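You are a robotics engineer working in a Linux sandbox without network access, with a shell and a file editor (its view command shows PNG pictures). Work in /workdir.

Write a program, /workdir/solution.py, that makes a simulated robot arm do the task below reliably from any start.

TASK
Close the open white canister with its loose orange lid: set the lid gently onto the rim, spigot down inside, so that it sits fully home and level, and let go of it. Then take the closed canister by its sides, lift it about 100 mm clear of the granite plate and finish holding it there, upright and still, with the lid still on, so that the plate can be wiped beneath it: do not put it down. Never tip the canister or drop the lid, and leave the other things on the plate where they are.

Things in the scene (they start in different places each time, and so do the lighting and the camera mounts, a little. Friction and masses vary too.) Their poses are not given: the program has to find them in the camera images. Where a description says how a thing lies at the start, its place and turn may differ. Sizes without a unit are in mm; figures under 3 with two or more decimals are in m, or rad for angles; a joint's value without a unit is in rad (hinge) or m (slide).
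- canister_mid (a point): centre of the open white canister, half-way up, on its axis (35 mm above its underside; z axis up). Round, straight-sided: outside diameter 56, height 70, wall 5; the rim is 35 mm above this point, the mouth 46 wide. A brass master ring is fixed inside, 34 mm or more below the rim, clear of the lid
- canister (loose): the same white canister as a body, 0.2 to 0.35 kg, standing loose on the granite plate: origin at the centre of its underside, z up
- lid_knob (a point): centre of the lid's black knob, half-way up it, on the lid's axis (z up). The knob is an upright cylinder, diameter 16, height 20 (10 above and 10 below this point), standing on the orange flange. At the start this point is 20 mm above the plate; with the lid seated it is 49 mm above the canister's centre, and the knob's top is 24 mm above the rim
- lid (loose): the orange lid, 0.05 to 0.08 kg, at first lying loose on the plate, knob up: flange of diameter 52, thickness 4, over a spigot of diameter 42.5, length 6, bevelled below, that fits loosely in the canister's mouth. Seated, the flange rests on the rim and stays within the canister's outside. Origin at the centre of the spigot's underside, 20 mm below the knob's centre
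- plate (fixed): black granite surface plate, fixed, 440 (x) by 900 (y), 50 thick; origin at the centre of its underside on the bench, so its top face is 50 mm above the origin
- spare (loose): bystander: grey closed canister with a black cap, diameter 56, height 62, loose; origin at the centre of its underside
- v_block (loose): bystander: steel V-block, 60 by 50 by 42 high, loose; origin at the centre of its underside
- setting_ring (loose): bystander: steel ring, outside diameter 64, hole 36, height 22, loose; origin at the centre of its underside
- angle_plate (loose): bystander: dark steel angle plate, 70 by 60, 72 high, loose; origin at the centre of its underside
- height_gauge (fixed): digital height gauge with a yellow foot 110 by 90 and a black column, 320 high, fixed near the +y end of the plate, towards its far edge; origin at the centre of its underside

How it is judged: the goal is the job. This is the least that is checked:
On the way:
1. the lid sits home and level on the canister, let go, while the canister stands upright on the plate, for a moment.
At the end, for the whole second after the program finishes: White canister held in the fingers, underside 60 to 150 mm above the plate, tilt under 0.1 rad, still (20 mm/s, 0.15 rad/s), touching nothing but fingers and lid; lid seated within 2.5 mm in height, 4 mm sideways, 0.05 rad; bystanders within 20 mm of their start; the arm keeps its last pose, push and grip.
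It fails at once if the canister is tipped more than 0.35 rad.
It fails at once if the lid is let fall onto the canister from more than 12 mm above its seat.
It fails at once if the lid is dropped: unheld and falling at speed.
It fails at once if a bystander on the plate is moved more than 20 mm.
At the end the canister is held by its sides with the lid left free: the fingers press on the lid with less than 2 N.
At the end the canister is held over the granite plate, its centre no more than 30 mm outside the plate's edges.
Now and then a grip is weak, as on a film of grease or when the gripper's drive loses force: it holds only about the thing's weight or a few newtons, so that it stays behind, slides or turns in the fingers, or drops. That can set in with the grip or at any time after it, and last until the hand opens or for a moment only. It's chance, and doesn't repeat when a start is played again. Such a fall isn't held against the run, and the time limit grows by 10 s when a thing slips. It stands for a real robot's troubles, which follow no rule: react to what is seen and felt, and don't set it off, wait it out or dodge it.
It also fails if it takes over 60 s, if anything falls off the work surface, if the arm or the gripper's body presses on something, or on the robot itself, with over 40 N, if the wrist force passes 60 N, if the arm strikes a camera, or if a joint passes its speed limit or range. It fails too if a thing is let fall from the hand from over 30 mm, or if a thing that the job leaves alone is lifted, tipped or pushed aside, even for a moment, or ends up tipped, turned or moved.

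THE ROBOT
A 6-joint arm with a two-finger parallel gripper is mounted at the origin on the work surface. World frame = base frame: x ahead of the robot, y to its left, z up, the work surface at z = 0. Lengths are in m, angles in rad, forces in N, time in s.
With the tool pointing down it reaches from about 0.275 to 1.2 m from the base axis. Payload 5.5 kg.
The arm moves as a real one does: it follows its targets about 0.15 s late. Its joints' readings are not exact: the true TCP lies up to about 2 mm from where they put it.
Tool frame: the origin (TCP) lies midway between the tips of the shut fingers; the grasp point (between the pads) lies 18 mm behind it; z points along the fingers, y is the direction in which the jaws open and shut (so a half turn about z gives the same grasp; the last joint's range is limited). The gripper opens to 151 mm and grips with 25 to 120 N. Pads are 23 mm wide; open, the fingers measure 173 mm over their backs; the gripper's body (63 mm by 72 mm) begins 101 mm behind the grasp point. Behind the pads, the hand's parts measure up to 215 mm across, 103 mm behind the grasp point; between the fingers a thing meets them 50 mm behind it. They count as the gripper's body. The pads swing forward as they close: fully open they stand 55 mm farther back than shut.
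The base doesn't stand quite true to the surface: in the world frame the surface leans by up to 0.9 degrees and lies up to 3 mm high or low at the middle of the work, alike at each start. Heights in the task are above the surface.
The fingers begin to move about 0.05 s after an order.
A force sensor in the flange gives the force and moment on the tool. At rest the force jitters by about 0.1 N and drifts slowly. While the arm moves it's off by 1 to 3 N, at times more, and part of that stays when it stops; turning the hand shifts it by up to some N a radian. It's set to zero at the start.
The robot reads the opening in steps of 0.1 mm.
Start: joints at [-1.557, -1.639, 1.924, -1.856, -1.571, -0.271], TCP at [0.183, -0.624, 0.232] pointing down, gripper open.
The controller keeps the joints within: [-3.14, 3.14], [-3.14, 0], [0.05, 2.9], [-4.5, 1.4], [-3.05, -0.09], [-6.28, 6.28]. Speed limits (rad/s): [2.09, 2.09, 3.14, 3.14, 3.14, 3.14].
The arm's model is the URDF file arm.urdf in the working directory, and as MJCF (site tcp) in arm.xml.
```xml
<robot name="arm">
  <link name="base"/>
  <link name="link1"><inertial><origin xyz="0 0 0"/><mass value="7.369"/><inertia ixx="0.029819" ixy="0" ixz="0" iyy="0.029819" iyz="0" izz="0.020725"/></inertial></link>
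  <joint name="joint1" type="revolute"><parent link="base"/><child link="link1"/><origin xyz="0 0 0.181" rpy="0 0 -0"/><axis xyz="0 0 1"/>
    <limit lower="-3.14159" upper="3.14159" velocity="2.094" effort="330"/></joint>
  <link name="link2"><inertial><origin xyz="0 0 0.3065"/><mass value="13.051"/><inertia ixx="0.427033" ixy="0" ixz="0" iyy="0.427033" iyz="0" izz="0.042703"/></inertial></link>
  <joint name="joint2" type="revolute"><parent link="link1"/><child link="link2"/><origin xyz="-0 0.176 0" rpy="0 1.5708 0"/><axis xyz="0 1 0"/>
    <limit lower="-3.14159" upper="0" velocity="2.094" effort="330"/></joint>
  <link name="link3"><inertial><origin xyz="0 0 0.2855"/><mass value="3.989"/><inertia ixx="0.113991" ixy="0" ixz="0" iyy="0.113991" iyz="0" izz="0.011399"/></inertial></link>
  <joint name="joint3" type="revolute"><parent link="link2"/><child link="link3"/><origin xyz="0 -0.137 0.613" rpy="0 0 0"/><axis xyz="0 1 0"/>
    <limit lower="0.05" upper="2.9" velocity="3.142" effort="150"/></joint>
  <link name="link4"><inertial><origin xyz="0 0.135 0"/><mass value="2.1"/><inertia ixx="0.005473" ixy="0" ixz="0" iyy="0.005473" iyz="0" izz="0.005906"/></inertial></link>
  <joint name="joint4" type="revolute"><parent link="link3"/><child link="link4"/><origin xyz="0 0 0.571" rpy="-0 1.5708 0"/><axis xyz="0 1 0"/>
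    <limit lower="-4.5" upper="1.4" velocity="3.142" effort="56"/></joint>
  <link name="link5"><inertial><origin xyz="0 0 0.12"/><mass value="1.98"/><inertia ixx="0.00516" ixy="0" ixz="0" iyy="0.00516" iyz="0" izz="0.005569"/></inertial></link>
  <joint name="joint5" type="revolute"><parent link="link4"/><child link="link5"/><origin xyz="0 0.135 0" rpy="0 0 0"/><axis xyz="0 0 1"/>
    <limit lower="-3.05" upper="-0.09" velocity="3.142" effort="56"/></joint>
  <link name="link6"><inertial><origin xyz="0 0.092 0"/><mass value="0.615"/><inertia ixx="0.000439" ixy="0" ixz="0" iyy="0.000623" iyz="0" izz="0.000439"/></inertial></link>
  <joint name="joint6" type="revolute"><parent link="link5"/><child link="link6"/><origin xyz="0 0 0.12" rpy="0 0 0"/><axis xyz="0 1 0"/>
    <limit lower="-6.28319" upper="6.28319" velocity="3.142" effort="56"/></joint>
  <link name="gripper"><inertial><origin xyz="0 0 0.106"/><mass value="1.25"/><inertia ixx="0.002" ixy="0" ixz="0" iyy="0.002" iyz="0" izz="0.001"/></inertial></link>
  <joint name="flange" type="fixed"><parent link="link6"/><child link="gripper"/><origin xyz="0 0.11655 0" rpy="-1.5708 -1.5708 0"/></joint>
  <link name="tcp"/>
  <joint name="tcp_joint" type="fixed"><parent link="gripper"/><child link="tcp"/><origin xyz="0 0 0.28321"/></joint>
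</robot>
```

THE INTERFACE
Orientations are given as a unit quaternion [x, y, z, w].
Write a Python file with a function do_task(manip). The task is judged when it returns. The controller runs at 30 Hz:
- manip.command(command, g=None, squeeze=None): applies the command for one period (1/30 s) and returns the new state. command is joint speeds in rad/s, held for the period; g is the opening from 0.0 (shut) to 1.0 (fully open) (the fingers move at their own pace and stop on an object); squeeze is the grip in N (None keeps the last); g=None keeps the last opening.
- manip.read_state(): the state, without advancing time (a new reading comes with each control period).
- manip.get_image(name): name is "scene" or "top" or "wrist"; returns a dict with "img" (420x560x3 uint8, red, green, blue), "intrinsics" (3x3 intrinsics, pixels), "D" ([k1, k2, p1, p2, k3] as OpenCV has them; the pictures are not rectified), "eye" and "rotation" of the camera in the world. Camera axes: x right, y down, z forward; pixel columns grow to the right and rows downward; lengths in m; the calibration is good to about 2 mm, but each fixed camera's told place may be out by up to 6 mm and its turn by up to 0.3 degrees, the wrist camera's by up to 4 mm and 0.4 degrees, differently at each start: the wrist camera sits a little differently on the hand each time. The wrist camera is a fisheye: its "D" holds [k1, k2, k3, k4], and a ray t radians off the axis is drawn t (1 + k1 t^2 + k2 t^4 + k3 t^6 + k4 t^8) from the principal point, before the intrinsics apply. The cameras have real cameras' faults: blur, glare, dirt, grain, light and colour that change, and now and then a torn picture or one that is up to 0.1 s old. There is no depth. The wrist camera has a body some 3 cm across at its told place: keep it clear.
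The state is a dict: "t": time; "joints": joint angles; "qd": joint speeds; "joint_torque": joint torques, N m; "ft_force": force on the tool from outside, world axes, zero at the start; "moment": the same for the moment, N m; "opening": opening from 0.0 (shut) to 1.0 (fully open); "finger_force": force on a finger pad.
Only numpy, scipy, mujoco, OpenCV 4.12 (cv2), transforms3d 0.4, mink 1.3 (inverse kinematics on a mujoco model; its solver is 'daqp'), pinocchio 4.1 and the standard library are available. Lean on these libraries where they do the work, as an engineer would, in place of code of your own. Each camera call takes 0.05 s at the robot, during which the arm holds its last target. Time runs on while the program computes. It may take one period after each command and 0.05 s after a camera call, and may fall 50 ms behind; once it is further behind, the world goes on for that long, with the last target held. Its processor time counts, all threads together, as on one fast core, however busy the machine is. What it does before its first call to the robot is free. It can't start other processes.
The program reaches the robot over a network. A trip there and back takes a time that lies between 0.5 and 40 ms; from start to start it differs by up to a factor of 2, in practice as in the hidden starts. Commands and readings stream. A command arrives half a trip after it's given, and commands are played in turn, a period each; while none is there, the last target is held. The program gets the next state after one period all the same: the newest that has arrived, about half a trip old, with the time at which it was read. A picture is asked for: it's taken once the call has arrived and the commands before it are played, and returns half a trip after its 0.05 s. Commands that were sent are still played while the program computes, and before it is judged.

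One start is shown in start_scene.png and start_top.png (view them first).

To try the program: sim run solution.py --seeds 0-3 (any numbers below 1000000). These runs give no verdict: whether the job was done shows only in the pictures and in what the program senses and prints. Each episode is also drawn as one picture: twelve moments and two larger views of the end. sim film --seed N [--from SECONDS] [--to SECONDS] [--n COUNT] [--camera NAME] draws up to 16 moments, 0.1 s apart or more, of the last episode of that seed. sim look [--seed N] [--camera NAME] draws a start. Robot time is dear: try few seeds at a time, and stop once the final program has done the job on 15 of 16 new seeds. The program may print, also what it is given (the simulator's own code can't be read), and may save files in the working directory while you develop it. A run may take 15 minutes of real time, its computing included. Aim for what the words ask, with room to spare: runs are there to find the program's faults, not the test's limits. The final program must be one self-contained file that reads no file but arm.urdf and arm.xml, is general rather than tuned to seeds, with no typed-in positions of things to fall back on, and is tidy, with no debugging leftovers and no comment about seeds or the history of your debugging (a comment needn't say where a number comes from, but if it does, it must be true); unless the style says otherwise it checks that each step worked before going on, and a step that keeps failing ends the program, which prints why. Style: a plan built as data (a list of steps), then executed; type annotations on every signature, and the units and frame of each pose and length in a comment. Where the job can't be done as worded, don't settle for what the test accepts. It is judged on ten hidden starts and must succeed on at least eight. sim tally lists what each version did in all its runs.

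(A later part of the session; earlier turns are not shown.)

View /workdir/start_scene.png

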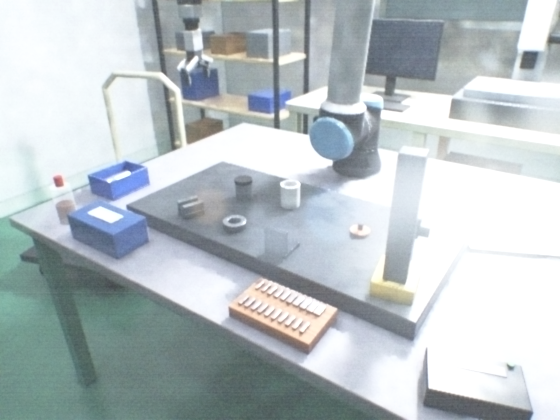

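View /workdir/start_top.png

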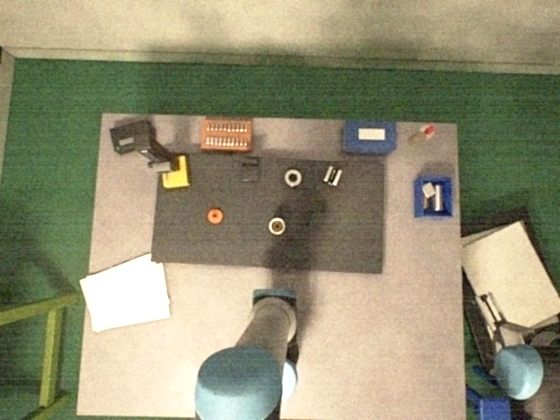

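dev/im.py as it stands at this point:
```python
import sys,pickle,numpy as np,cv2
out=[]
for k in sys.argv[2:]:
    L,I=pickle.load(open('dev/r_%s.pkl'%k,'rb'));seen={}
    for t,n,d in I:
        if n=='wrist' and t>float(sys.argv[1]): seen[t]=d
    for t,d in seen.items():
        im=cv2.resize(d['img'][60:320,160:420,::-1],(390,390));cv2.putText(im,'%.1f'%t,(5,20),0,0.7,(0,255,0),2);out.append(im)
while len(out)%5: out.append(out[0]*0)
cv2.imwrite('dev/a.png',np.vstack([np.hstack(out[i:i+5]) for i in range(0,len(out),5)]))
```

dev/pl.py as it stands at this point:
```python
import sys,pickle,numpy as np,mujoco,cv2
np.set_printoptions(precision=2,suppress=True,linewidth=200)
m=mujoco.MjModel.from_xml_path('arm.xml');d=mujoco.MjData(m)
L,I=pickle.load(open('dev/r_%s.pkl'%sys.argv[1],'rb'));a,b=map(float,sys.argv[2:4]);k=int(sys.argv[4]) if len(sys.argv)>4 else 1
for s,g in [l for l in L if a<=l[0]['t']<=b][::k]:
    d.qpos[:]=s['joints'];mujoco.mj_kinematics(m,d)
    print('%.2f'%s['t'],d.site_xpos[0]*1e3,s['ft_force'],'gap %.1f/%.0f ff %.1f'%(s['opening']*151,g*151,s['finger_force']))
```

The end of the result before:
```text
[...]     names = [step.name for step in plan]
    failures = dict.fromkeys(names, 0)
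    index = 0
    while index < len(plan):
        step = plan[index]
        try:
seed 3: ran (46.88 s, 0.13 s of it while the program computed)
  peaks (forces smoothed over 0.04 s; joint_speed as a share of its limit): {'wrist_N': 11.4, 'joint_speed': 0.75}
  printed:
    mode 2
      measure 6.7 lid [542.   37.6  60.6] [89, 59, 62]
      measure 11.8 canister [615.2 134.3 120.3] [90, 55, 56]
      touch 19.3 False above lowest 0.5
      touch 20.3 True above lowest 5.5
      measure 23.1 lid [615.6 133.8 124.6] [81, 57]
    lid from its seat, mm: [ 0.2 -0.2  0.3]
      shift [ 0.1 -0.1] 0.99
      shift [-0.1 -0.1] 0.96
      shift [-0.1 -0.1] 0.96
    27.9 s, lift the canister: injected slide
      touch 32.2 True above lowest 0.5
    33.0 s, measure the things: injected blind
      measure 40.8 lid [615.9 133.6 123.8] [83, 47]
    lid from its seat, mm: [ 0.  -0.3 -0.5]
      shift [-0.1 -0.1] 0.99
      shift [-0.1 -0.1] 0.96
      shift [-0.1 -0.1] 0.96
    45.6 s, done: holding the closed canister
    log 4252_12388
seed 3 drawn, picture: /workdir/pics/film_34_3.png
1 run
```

```bash
cd /workdir; sim run solution.py --seeds 100-107
```

```text
seed 100: ran (28.75 s, 0.1 s of it while the program computed)
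  peaks (forces smoothed over 0.04 s; joint_speed as a share of its limit): {'wrist_N': 9.19, 'joint_speed': 0.75}
  printed:
    lid from its seat, mm: [ 0.2 -0.1 -2. ]
    27.4 s, done: holding the closed canister
seed 101: ran (34.45 s, 0.09 s of it while the program computed)
  peaks (forces smoothed over 0.04 s; joint_speed as a share of its limit): {'wrist_N': 10.65, 'joint_speed': 0.75}
  printed:
    lid from its seat, mm: [0.1 0.5 0.7]
    25.4 s, lift the canister: the canister slides in the fingers
    lid from its seat, mm: [0.8 0.5 1.3]
    33.1 s, done: holding the closed canister
seed 102: ran (28.48 s, 0.09 s of it while the program computed)
  peaks (forces smoothed over 0.04 s; joint_speed as a share of its limit): {'wrist_N': 7.89, 'joint_speed': 0.75}
  printed:
    lid from its seat, mm: [-0.2  0.2  0.5]
    27.2 s, done: holding the closed canister
seed 103: ran (33.37 s, 0.1 s of it while the program computed)
  peaks (forces smoothed over 0.04 s; joint_speed as a share of its limit): {'wrist_N': 9.01, 'joint_speed': 0.77}
  printed:
    lid from its seat, mm: [ 0.7 -0.5 -0.7]
    24.3 s, lift the canister: the grip on the canister is weak
    lid from its seat, mm: [ 0.9 -0.8 -1.7]
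    32.1 s, done: holding the closed canister
seed 104: ran (30.5 s, 0.1 s of it while the program computed)
  peaks (forces smoothed over 0.04 s; joint_speed as a share of its limit): {'wrist_N': 8.92, 'joint_speed': 0.75}
  printed:
    lid from its seat, mm: [-0.1 -0.  -1. ]
    29.2 s, done: holding the closed canister
seed 105: ran (37.0 s, 0.07 s of it while the program computed)
  peaks (forces smoothed over 0.04 s; joint_speed as a share of its limit): {'wrist_N': 9.74, 'joint_speed': 0.75}
  printed:
    lid from its seat, mm: [-0.9 -1.   2.6]
    27.2 s, check the lid: the lid is not home on the canister
    lid from its seat, mm: [-1.8 -0.8 -0.3]
    35.7 s, done: holding the closed canister
seed 106: ran (30.47 s, 0.08 s of it while the program computed)
  peaks (forces smoothed over 0.04 s; joint_speed as a share of its limit): {'wrist_N': 8.64, 'joint_speed': 0.75}
  printed:
    lid from its seat, mm: [-0.2 -0.1  3.1]
    29.2 s, done: holding the closed canister
seed 107: ran (38.87 s, 0.07 s of it while the program computed)
  peaks (forces smoothed over 0.04 s; joint_speed as a share of its limit): {'wrist_N': 8.49, 'joint_speed': 0.75}
  printed:
    lid from its seat, mm: [-0.  -0.2  0.7]
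    24.5 s, lift the canister: the grip on the canister is weak
    lid from its seat, mm: [ 0.1 -0.1  1. ]
    29.8 s, lift the canister: the grip on the canister is weak
    lid from its seat, mm: [ 0.2 -0.1  0.6]
    37.6 s, done: holding the closed canister
seed 100 drawn, picture: /workdir/pics/film_42_100.png
seed 101 drawn, picture: /workdir/pics/film_42_101.png
seed 102 drawn, picture: /workdir/pics/film_42_102.png
seed 103 drawn, picture: /workdir/pics/film_42_103.png
seed 104 drawn, picture: /workdir/pics/film_42_104.png
seed 105 drawn, picture: /workdir/pics/film_42_105.png
seed 106 drawn, picture: /workdir/pics/film_42_106.png
seed 107 drawn, picture: /workdir/pics/film_42_107.png
8 run
```

View /workdir/pics/film_42_105.png

```bash
cd /workdir; sim film --seed 105 --from 19 --to 37 --n 12 --camera wrist; cat > dev/ends.py <<'E'
import sys,cv2,numpy as np
o=[]
for f in sys.argv[1:]:
    im=cv2.imread(f);a=cv2.resize(im[825:1005,220:400],(360,360),interpolation=cv2.INTER_CUBIC);b=cv2.resize(im[470:650,940:1180],(480,360),interpolation=cv2.INTER_CUBIC)
    c=np.hstack([a,b]);cv2.putText(c,f[-7:-4],(5,25),0,0.8,(0,255,0),2);o.append(c)
cv2.imwrite('dev/a.png',np.vstack([np.hstack(o[i:i+2]) for i in range(0,len(o),2)]))
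E
python3 dev/ends.py pics/film_42_10?.png
```

View /workdir/dev/a.png

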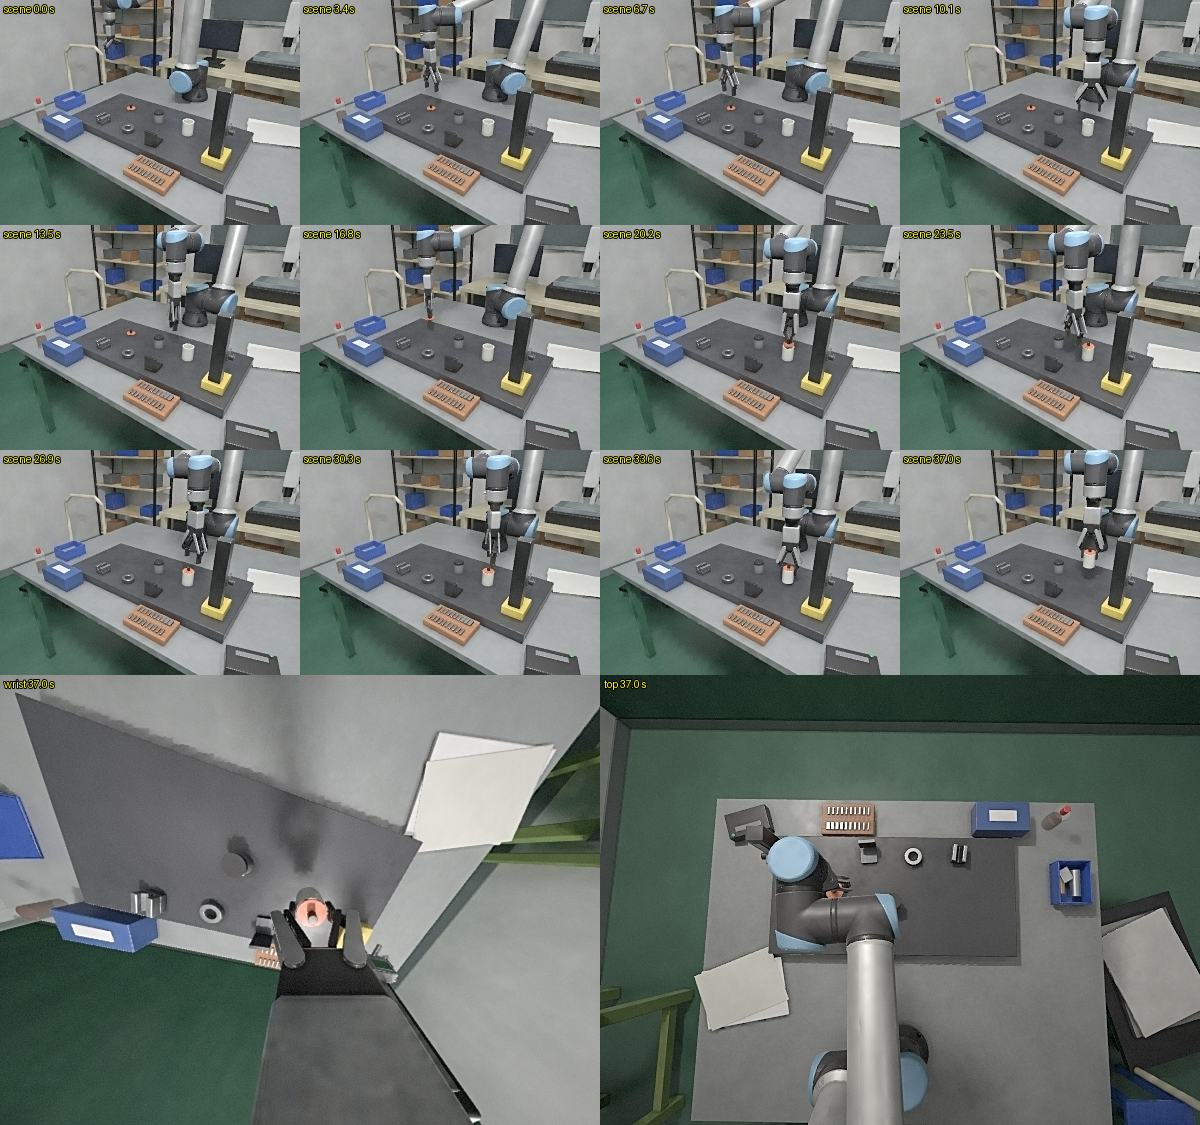

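```text
picture: /workdir/pics/part_0_105.png
```

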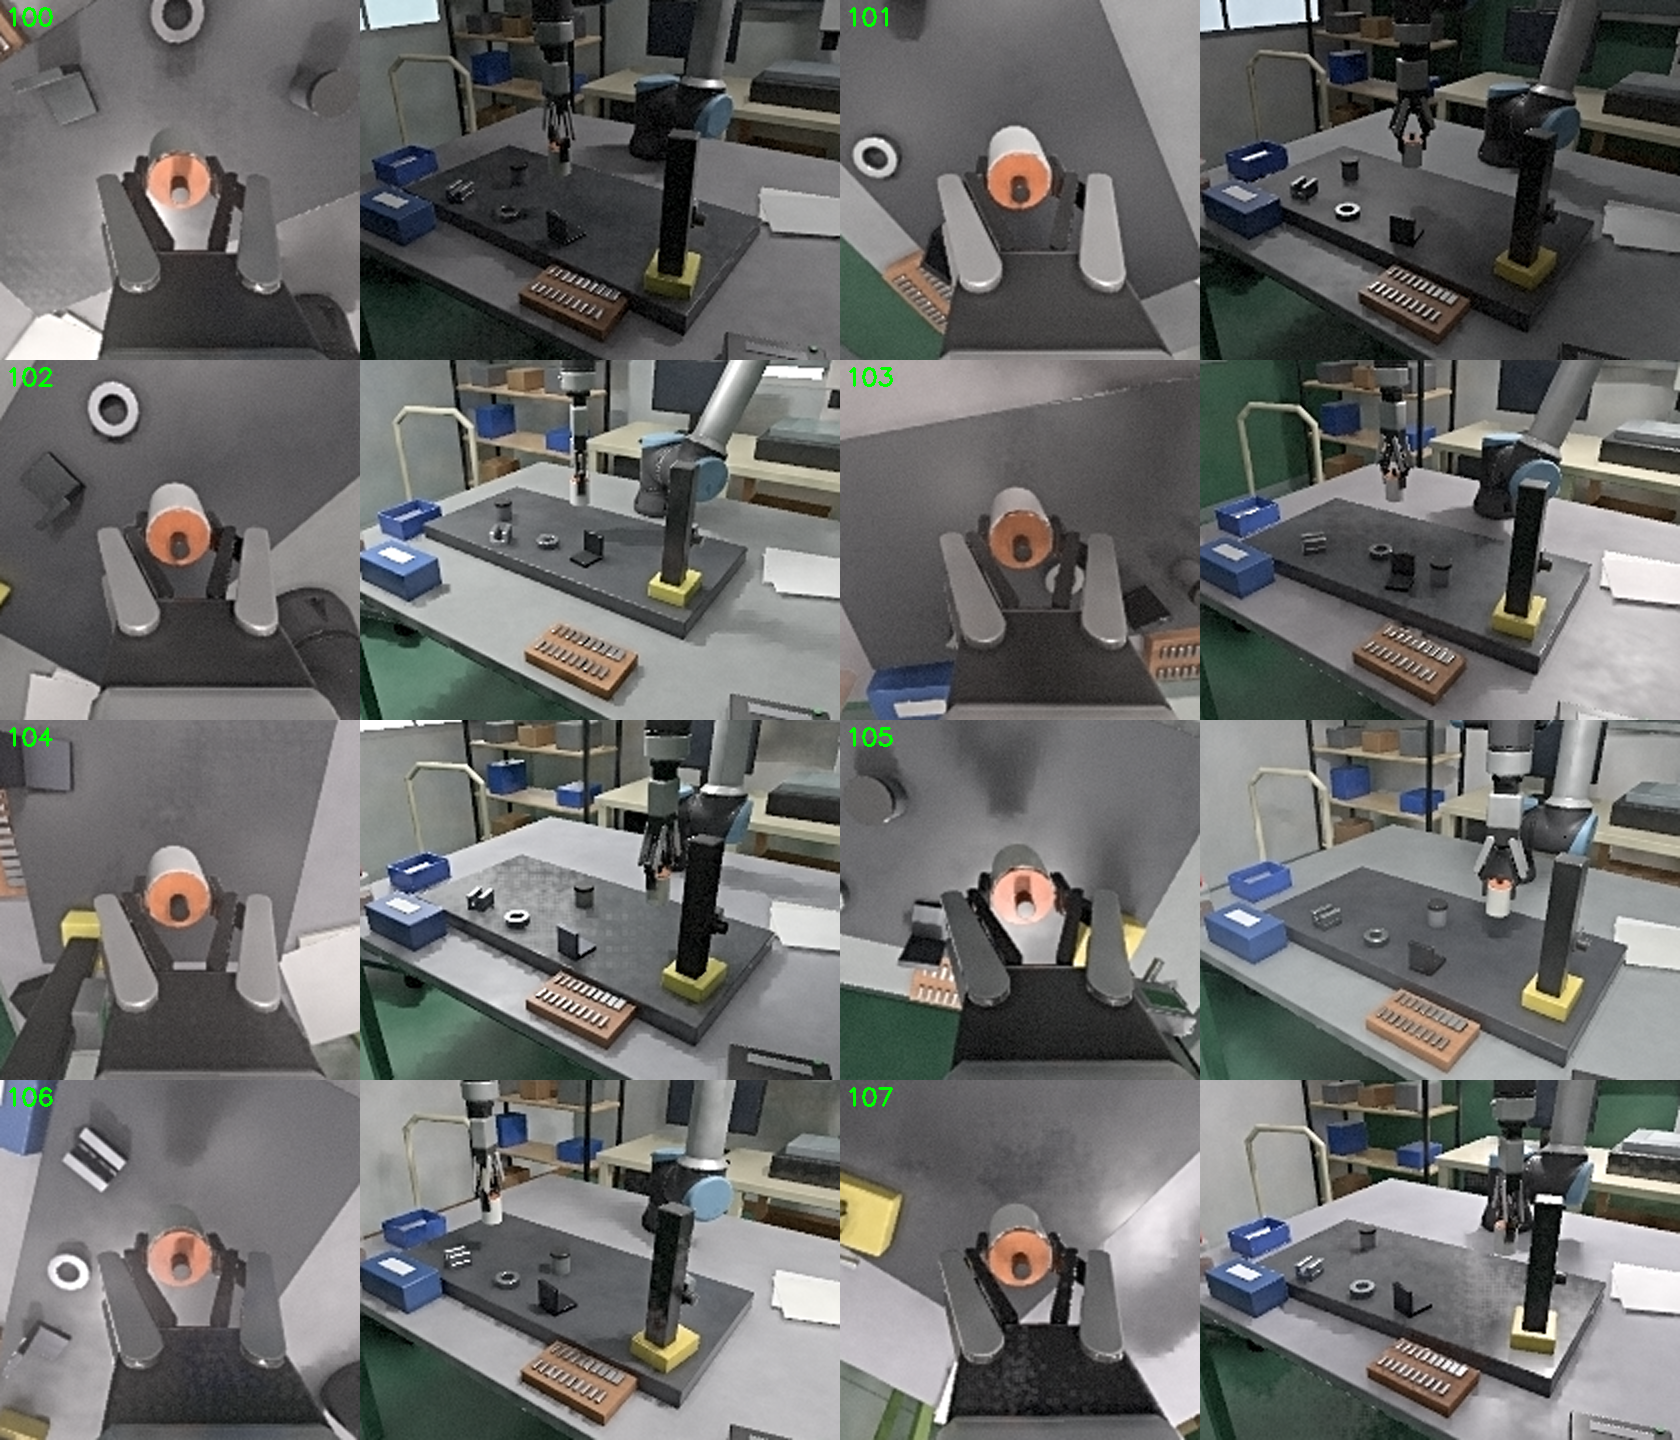

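```bash
cd /workdir; cat solution.py dev/wrap.py > dev/run.py; sim run dev/run.py --seeds 105-106 | tee dev/o.log; python3 dev/im.py 18 $(grep ' log ' dev/o.log | awk '{print $2}')
```

View /workdir/dev/a.png

```text
seed 105: ran (33.22 s, 0.07 s of it while the program computed)
  peaks (forces smoothed over 0.04 s; joint_speed as a share of its limit): {'wrist_N': 10.29, 'joint_speed': 0.75}
  printed:
      measure 6.1 lid [ 506.4 -179.6   62.4] [84, 45, 51]
      measure 12.6 canister [551.6 222.1 117.5] [90, -47, 55, 90]
      touch 20.8 False above lowest 0.5
      touch 21.5 True above lowest 6.7
      measure 27.2 lid [550.9 221.1 124.2] [73, -40, 45]
    lid from its seat, mm: [-0.8 -0.9  2.7]
      shift [-0.1  0.1] 1.00
      shift [0. 0.] 0.99
      shift [ 0.1 -0.1] 0.99
    31.9 s, done: holding the closed canister
    log 4070_12083
seed 106: ran (39.28 s, 0.07 s of it while the program computed)
  peaks (forces smoothed over 0.04 s; joint_speed as a share of its limit): {'wrist_N': 8.61, 'joint_speed': 0.75}
  printed:
      measure 7.0 lid [535.  127.1  58.5] [82, 56, 63]
      measure 12.7 canister [ 602.9 -264.5  123.8] [90, 54, 55]
    15.8 s, pick up the lid: the grip on the lid is weak
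      touch 16.6 False above lowest 0.3
      touch 24.5 False above lowest 0.4
      touch 25.6 True above lowest 5.2
      measure 28.3 lid [ 602.7 -264.5  131.8] [89, 39]
    lid from its seat, mm: [-0.2  0.1  3.9]
    30.3 s, lift the canister: the grip on the canister is weak
      touch 30.7 False above lowest -0.0
      measure 33.3 lid [ 602.5 -264.7  131.4] [88, 41]
    lid from its seat, mm: [-0.1 -0.   3.5]
      shift [-0.1  0. ] 1.00
      shift [ 0.  -0.1] 0.99
      shift [ 0.1 -0.1] 0.99
    38.0 s, done: holding the closed canister
    log 4082_12357
seed 105 drawn, picture: /workdir/pics/film_44_105.png
seed 106 drawn, picture: /workdir/pics/film_44_106.png
2 run
```

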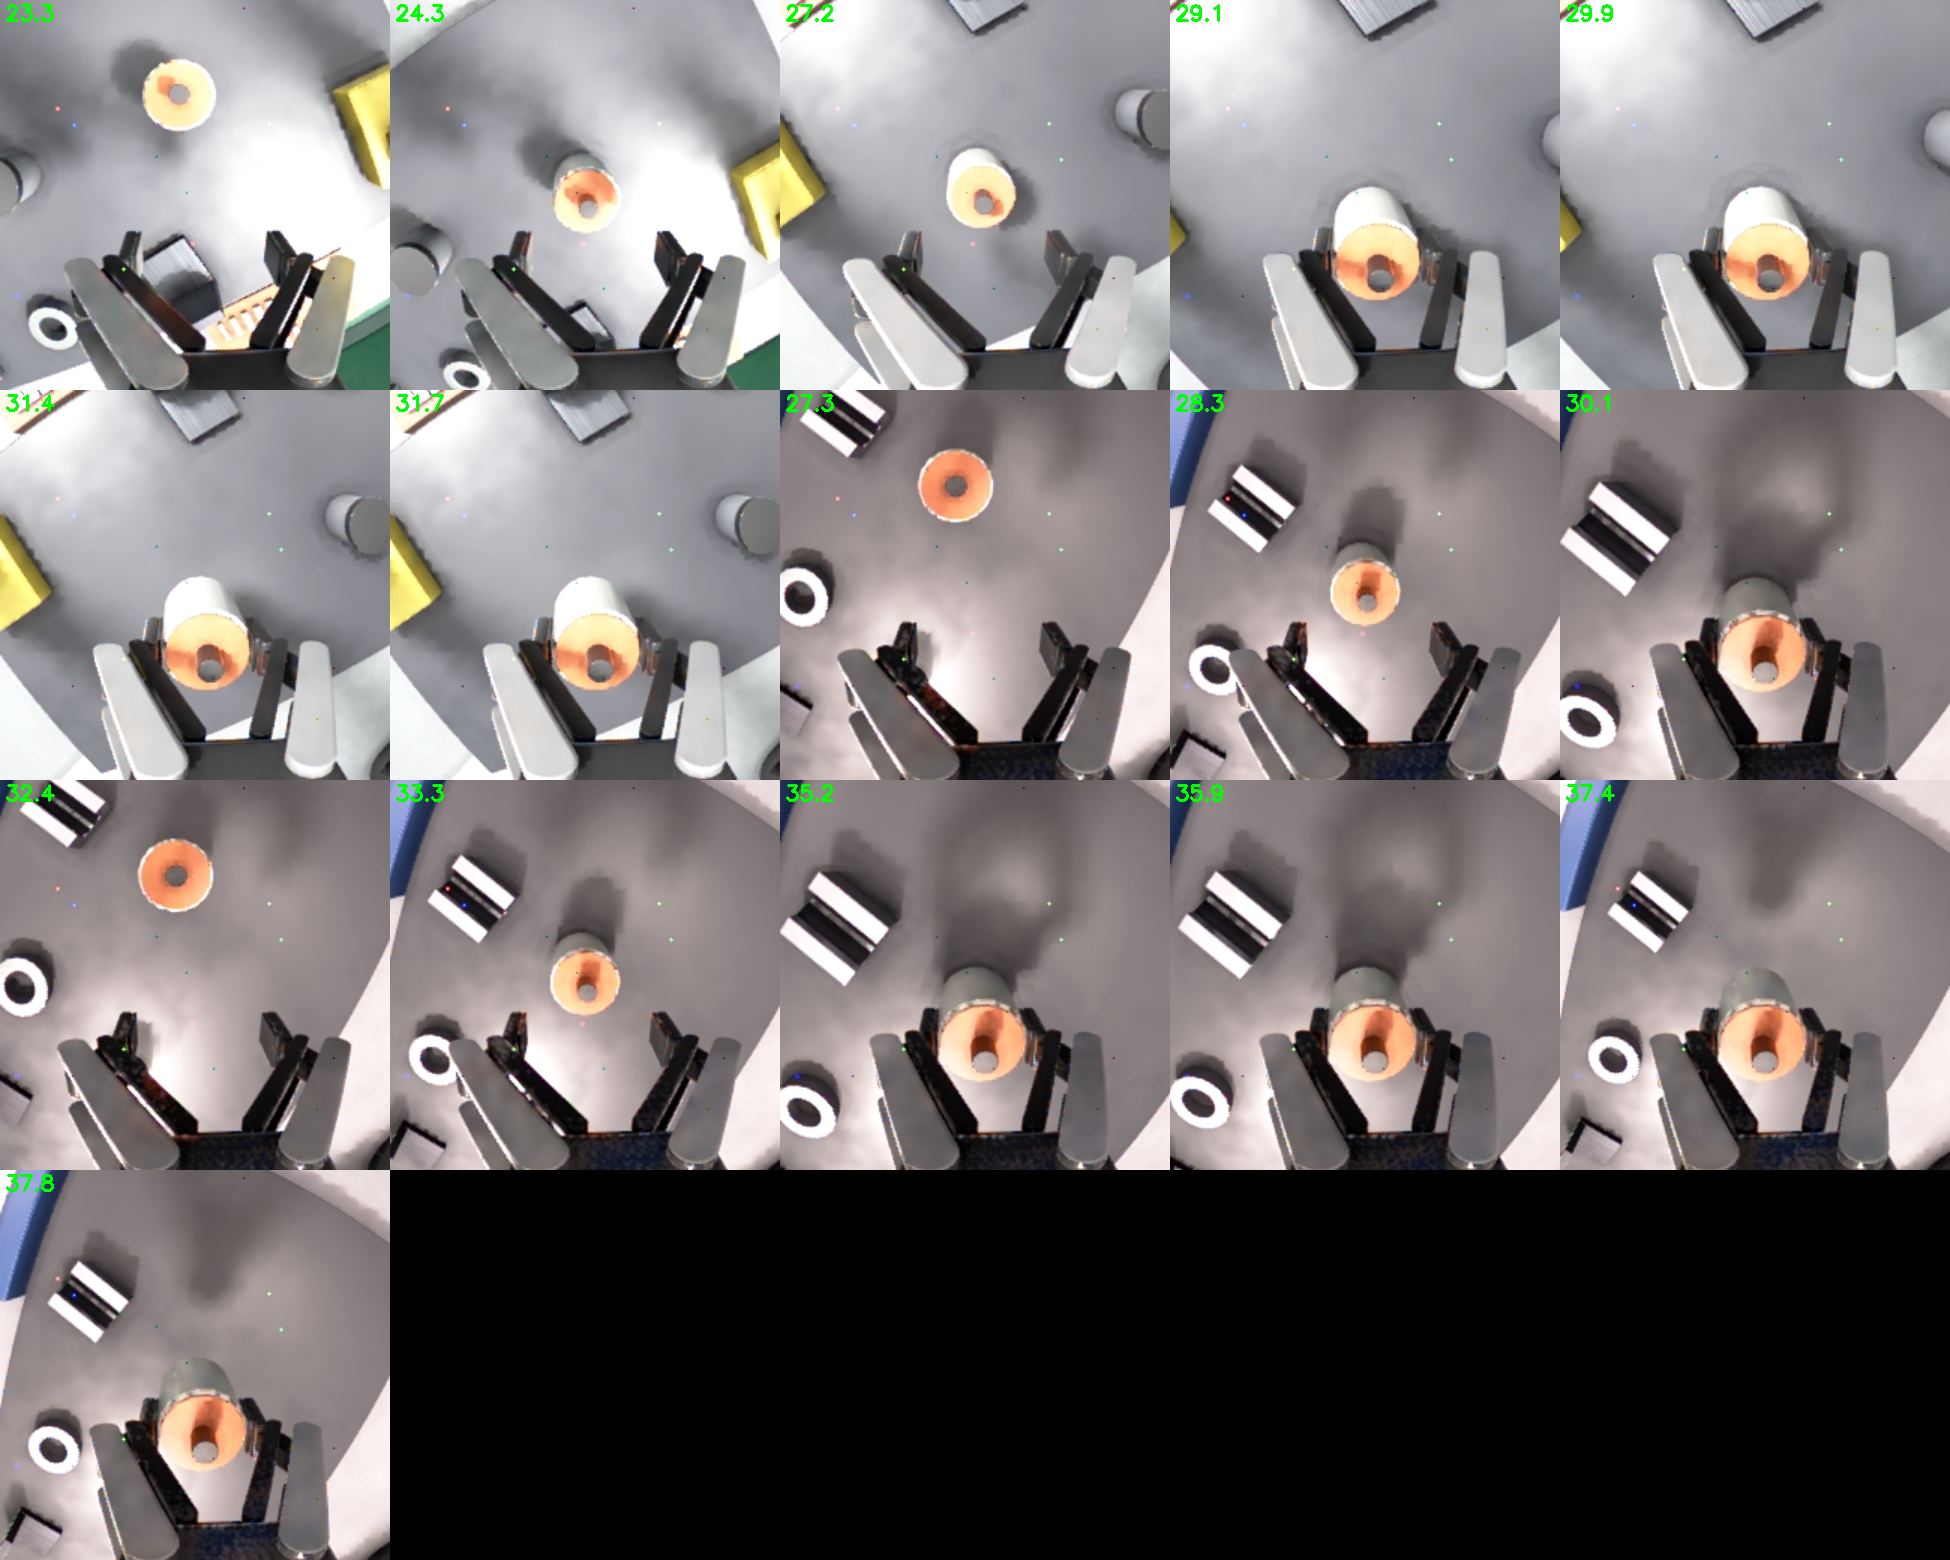

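```bash
cd /workdir; sim run solution.py --seeds 108-115 | tee dev/o.log; python3 dev/ends.py $(grep drawn dev/o.log | awk '{print $NF}')
```

View /workdir/dev/a.png

```text
seed 108: ran (28.82 s, 0.1 s of it while the program computed)
  peaks (forces smoothed over 0.04 s; joint_speed as a share of its limit): {'wrist_N': 11.02, 'joint_speed': 0.75}
  printed:
    lid from its seat, mm: [0.2 0.  0.9]
    27.5 s, done: holding the closed canister
seed 109: ran (27.18 s, 0.1 s of it while the program computed)
  peaks (forces smoothed over 0.04 s; joint_speed as a share of its limit): {'wrist_N': 12.29, 'joint_speed': 0.78}
  printed:
    lid from its seat, mm: [ 0.2 -0.3  0.4]
    25.9 s, done: holding the closed canister
seed 110: ran (28.52 s, 0.1 s of it while the program computed)
  peaks (forces smoothed over 0.04 s; joint_speed as a share of its limit): {'wrist_N': 8.72, 'joint_speed': 0.75}
  printed:
    lid from its seat, mm: [-0.3  0.3  0.2]
    27.2 s, done: holding the closed canister
seed 111: ran (32.12 s, 0.1 s of it while the program computed)
  peaks (forces smoothed over 0.04 s; joint_speed as a share of its limit): {'wrist_N': 9.99, 'joint_speed': 0.76}
  printed:
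    lid from its seat, mm: [ 0.5  0.3 -0.5]
    30.8 s, done: holding the closed canister
seed 112: ran (34.41 s, 0.08 s of it while the program computed)
  peaks (forces smoothed over 0.04 s; joint_speed as a share of its limit): {'wrist_N': 9.47, 'joint_speed': 0.75}
  printed:
    lid from its seat, mm: [ 0.2 -0.   0.1]
    25.2 s, lift the canister: the canister slides in the fingers
    lid from its seat, mm: [ 0.5 -0.5 -0.4]
    33.1 s, done: holding the closed canister
seed 113: ran (31.1 s, 0.07 s of it while the program computed)
  peaks (forces smoothed over 0.04 s; joint_speed as a share of its limit): {'wrist_N': 22.41, 'joint_speed': 0.75}
  printed:
    lid from its seat, mm: [ 0.  -0.2  0.5]
    29.8 s, done: holding the closed canister
seed 114: ran (30.53 s, 0.08 s of it while the program computed)
  peaks (forces smoothed over 0.04 s; joint_speed as a share of its limit): {'wrist_N': 8.35, 'joint_speed': 0.75}
  printed:
    lid from its seat, mm: [-0.1 -0.1 -0.5]
    29.2 s, done: holding the closed canister
seed 115: ran (29.72 s, 0.08 s of it while the program computed)
  peaks (forces smoothed over 0.04 s; joint_speed as a share of its limit): {'wrist_N': 10.25, 'joint_speed': 0.75}
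  printed:
    lid from its seat, mm: [-1.   0.1 -0.7]
    28.4 s, done: holding the closed canister
seed 108 drawn, picture: /workdir/pics/film_52_108.png
seed 109 drawn, picture: /workdir/pics/film_52_109.png
seed 110 drawn, picture: /workdir/pics/film_52_110.png
seed 111 drawn, picture: /workdir/pics/film_52_111.png
seed 112 drawn, picture: /workdir/pics/film_52_112.png
seed 113 drawn, picture: /workdir/pics/film_52_113.png
seed 114 drawn, picture: /workdir/pics/film_52_114.png
seed 115 drawn, picture: /workdir/pics/film_52_115.png
8 run
```

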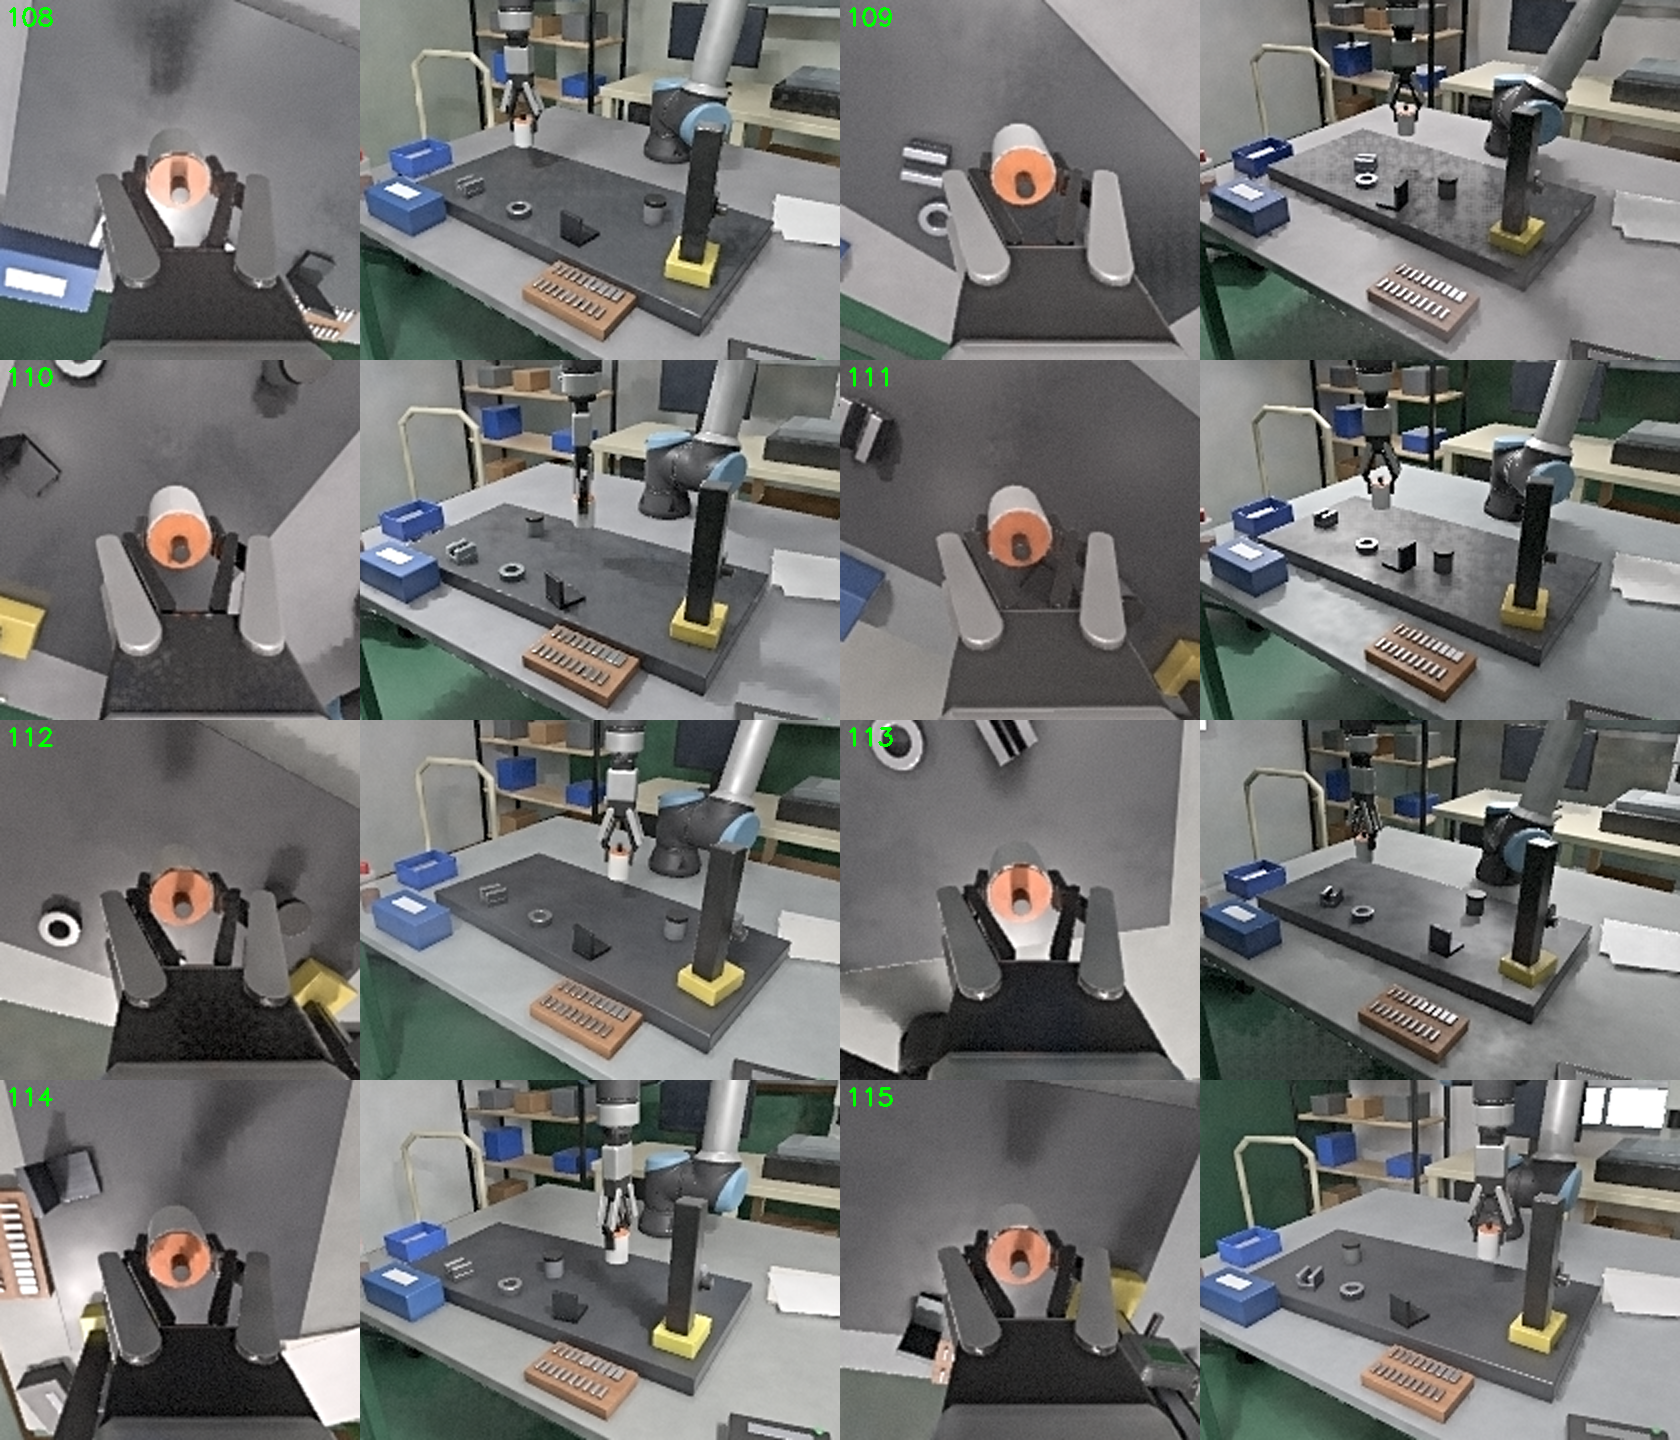

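```bash
cd /workdir; sim run dev/run.py --seeds 113 | tee dev/o.log; k=$(grep ' log ' dev/o.log | awk '{print $2}'); python3 dev/pl.py $k 0 60 | awk -F'[][]' '{split($4,f," "); if (f[1]^2+f[2]^2+f[3]^2>90) print}'; sim tally
```

View /workdir/pics/film_52_113.png

```text
seed 113: ran (31.62 s, 0.07 s of it while the program computed)
  peaks (forces smoothed over 0.04 s; joint_speed as a share of its limit): {'wrist_N': 10.76, 'joint_speed': 0.75}
  printed:
      measure 7.2 lid [458.7 190.6  56.9] [87, 61, 65]
      measure 13.0 canister [ 472.7 -245.9  121.6] [90, 56, 56]
      touch 21.9 False above lowest 0.5
      touch 22.9 True above lowest 5.9
      measure 25.6 lid [ 472.5 -245.7  126.8] [87, 55]
    lid from its seat, mm: [-0.1  0.1  1.2]
      shift [-0.1  0.1] 1.00
      shift [0.  0.1] 0.98
      shift [0.1 0.1] 0.98
    30.3 s, done: holding the closed canister
    log 4121_12380
seed 113 drawn, picture: /workdir/pics/film_53_113.png
1 run
16.48 [458.81 190.65  63.11] [-1.43 -0.21 10.07] gap 13.1/0 ff 29.9
27.45 [ 472.88 -245.97   88.07] [-5.13  2.33  8.08] gap 55.3/52 ff 36.4
27.48 [ 472.88 -245.97   88.07] [-5.34  2.34  7.96] gap 55.3/52 ff 36.4
27.52 [ 472.88 -245.97   88.07] [-5.45  2.32  8.18] gap 55.3/52 ff 36.4
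27.70 [ 472.88 -245.97   88.06] [-5.19  2.36  8.37] gap 55.3/52 ff 36.4
version 1, dev/probe.py: 8 runs, on seeds 0-7; peak wrist force 0 N, highest fall 0 mm, largest shift of a thing to be left alone 0 mm
version 2, dev/probe2.py: 6 runs, on seeds 0-5; peak wrist force 3 N, highest fall 0 mm, largest shift of a thing to be left alone 0 mm
version 3, dev/run.py: 3 runs, on seeds 0-2; peak wrist force 13 N, highest fall 0 mm, largest shift of a thing to be left alone 0 mm
version 4, dev/run.py: 4 runs, on seeds 0-3; peak wrist force 17 N, highest fall 0 mm, largest shift of a thing to be left alone 0 mm
version 5, dev/run.py: 8 runs, on seeds 0,4-10; peak wrist force 75 N, highest fall 0 mm, largest shift of a thing to be left alone 0 mm
version 6, dev/runi.py: 4 runs, on seeds 1-3,9; peak wrist force 12 N, highest fall 3 mm, largest shift of a thing to be left alone 0 mm
version 7, dev/runi.py: 1 runs, on seeds 3; peak wrist force 11 N, highest fall 2 mm, largest shift of a thing to be left alone 0 mm
version 8, solution.py as it stands: 16 runs, on seeds 100-115; peak wrist force 22 N, highest fall 0 mm, largest shift of a thing to be left alone 0 mm
version 9, dev/run.py: 3 runs, on seeds 105-106,113; peak wrist force 11 N, highest fall 0 mm, largest shift of a thing to be left alone 0 mm
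```

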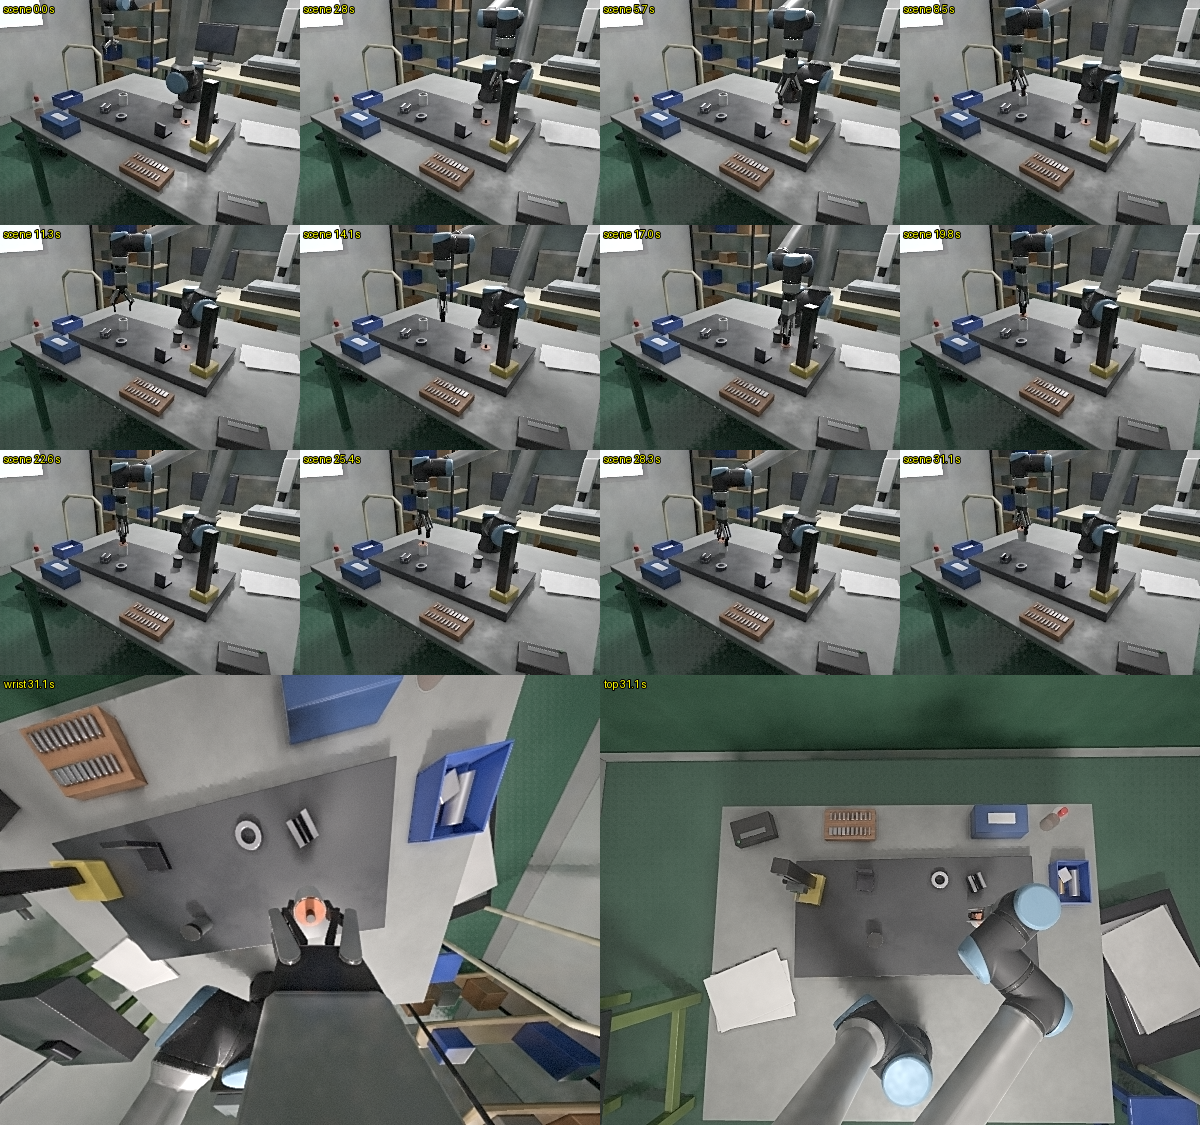

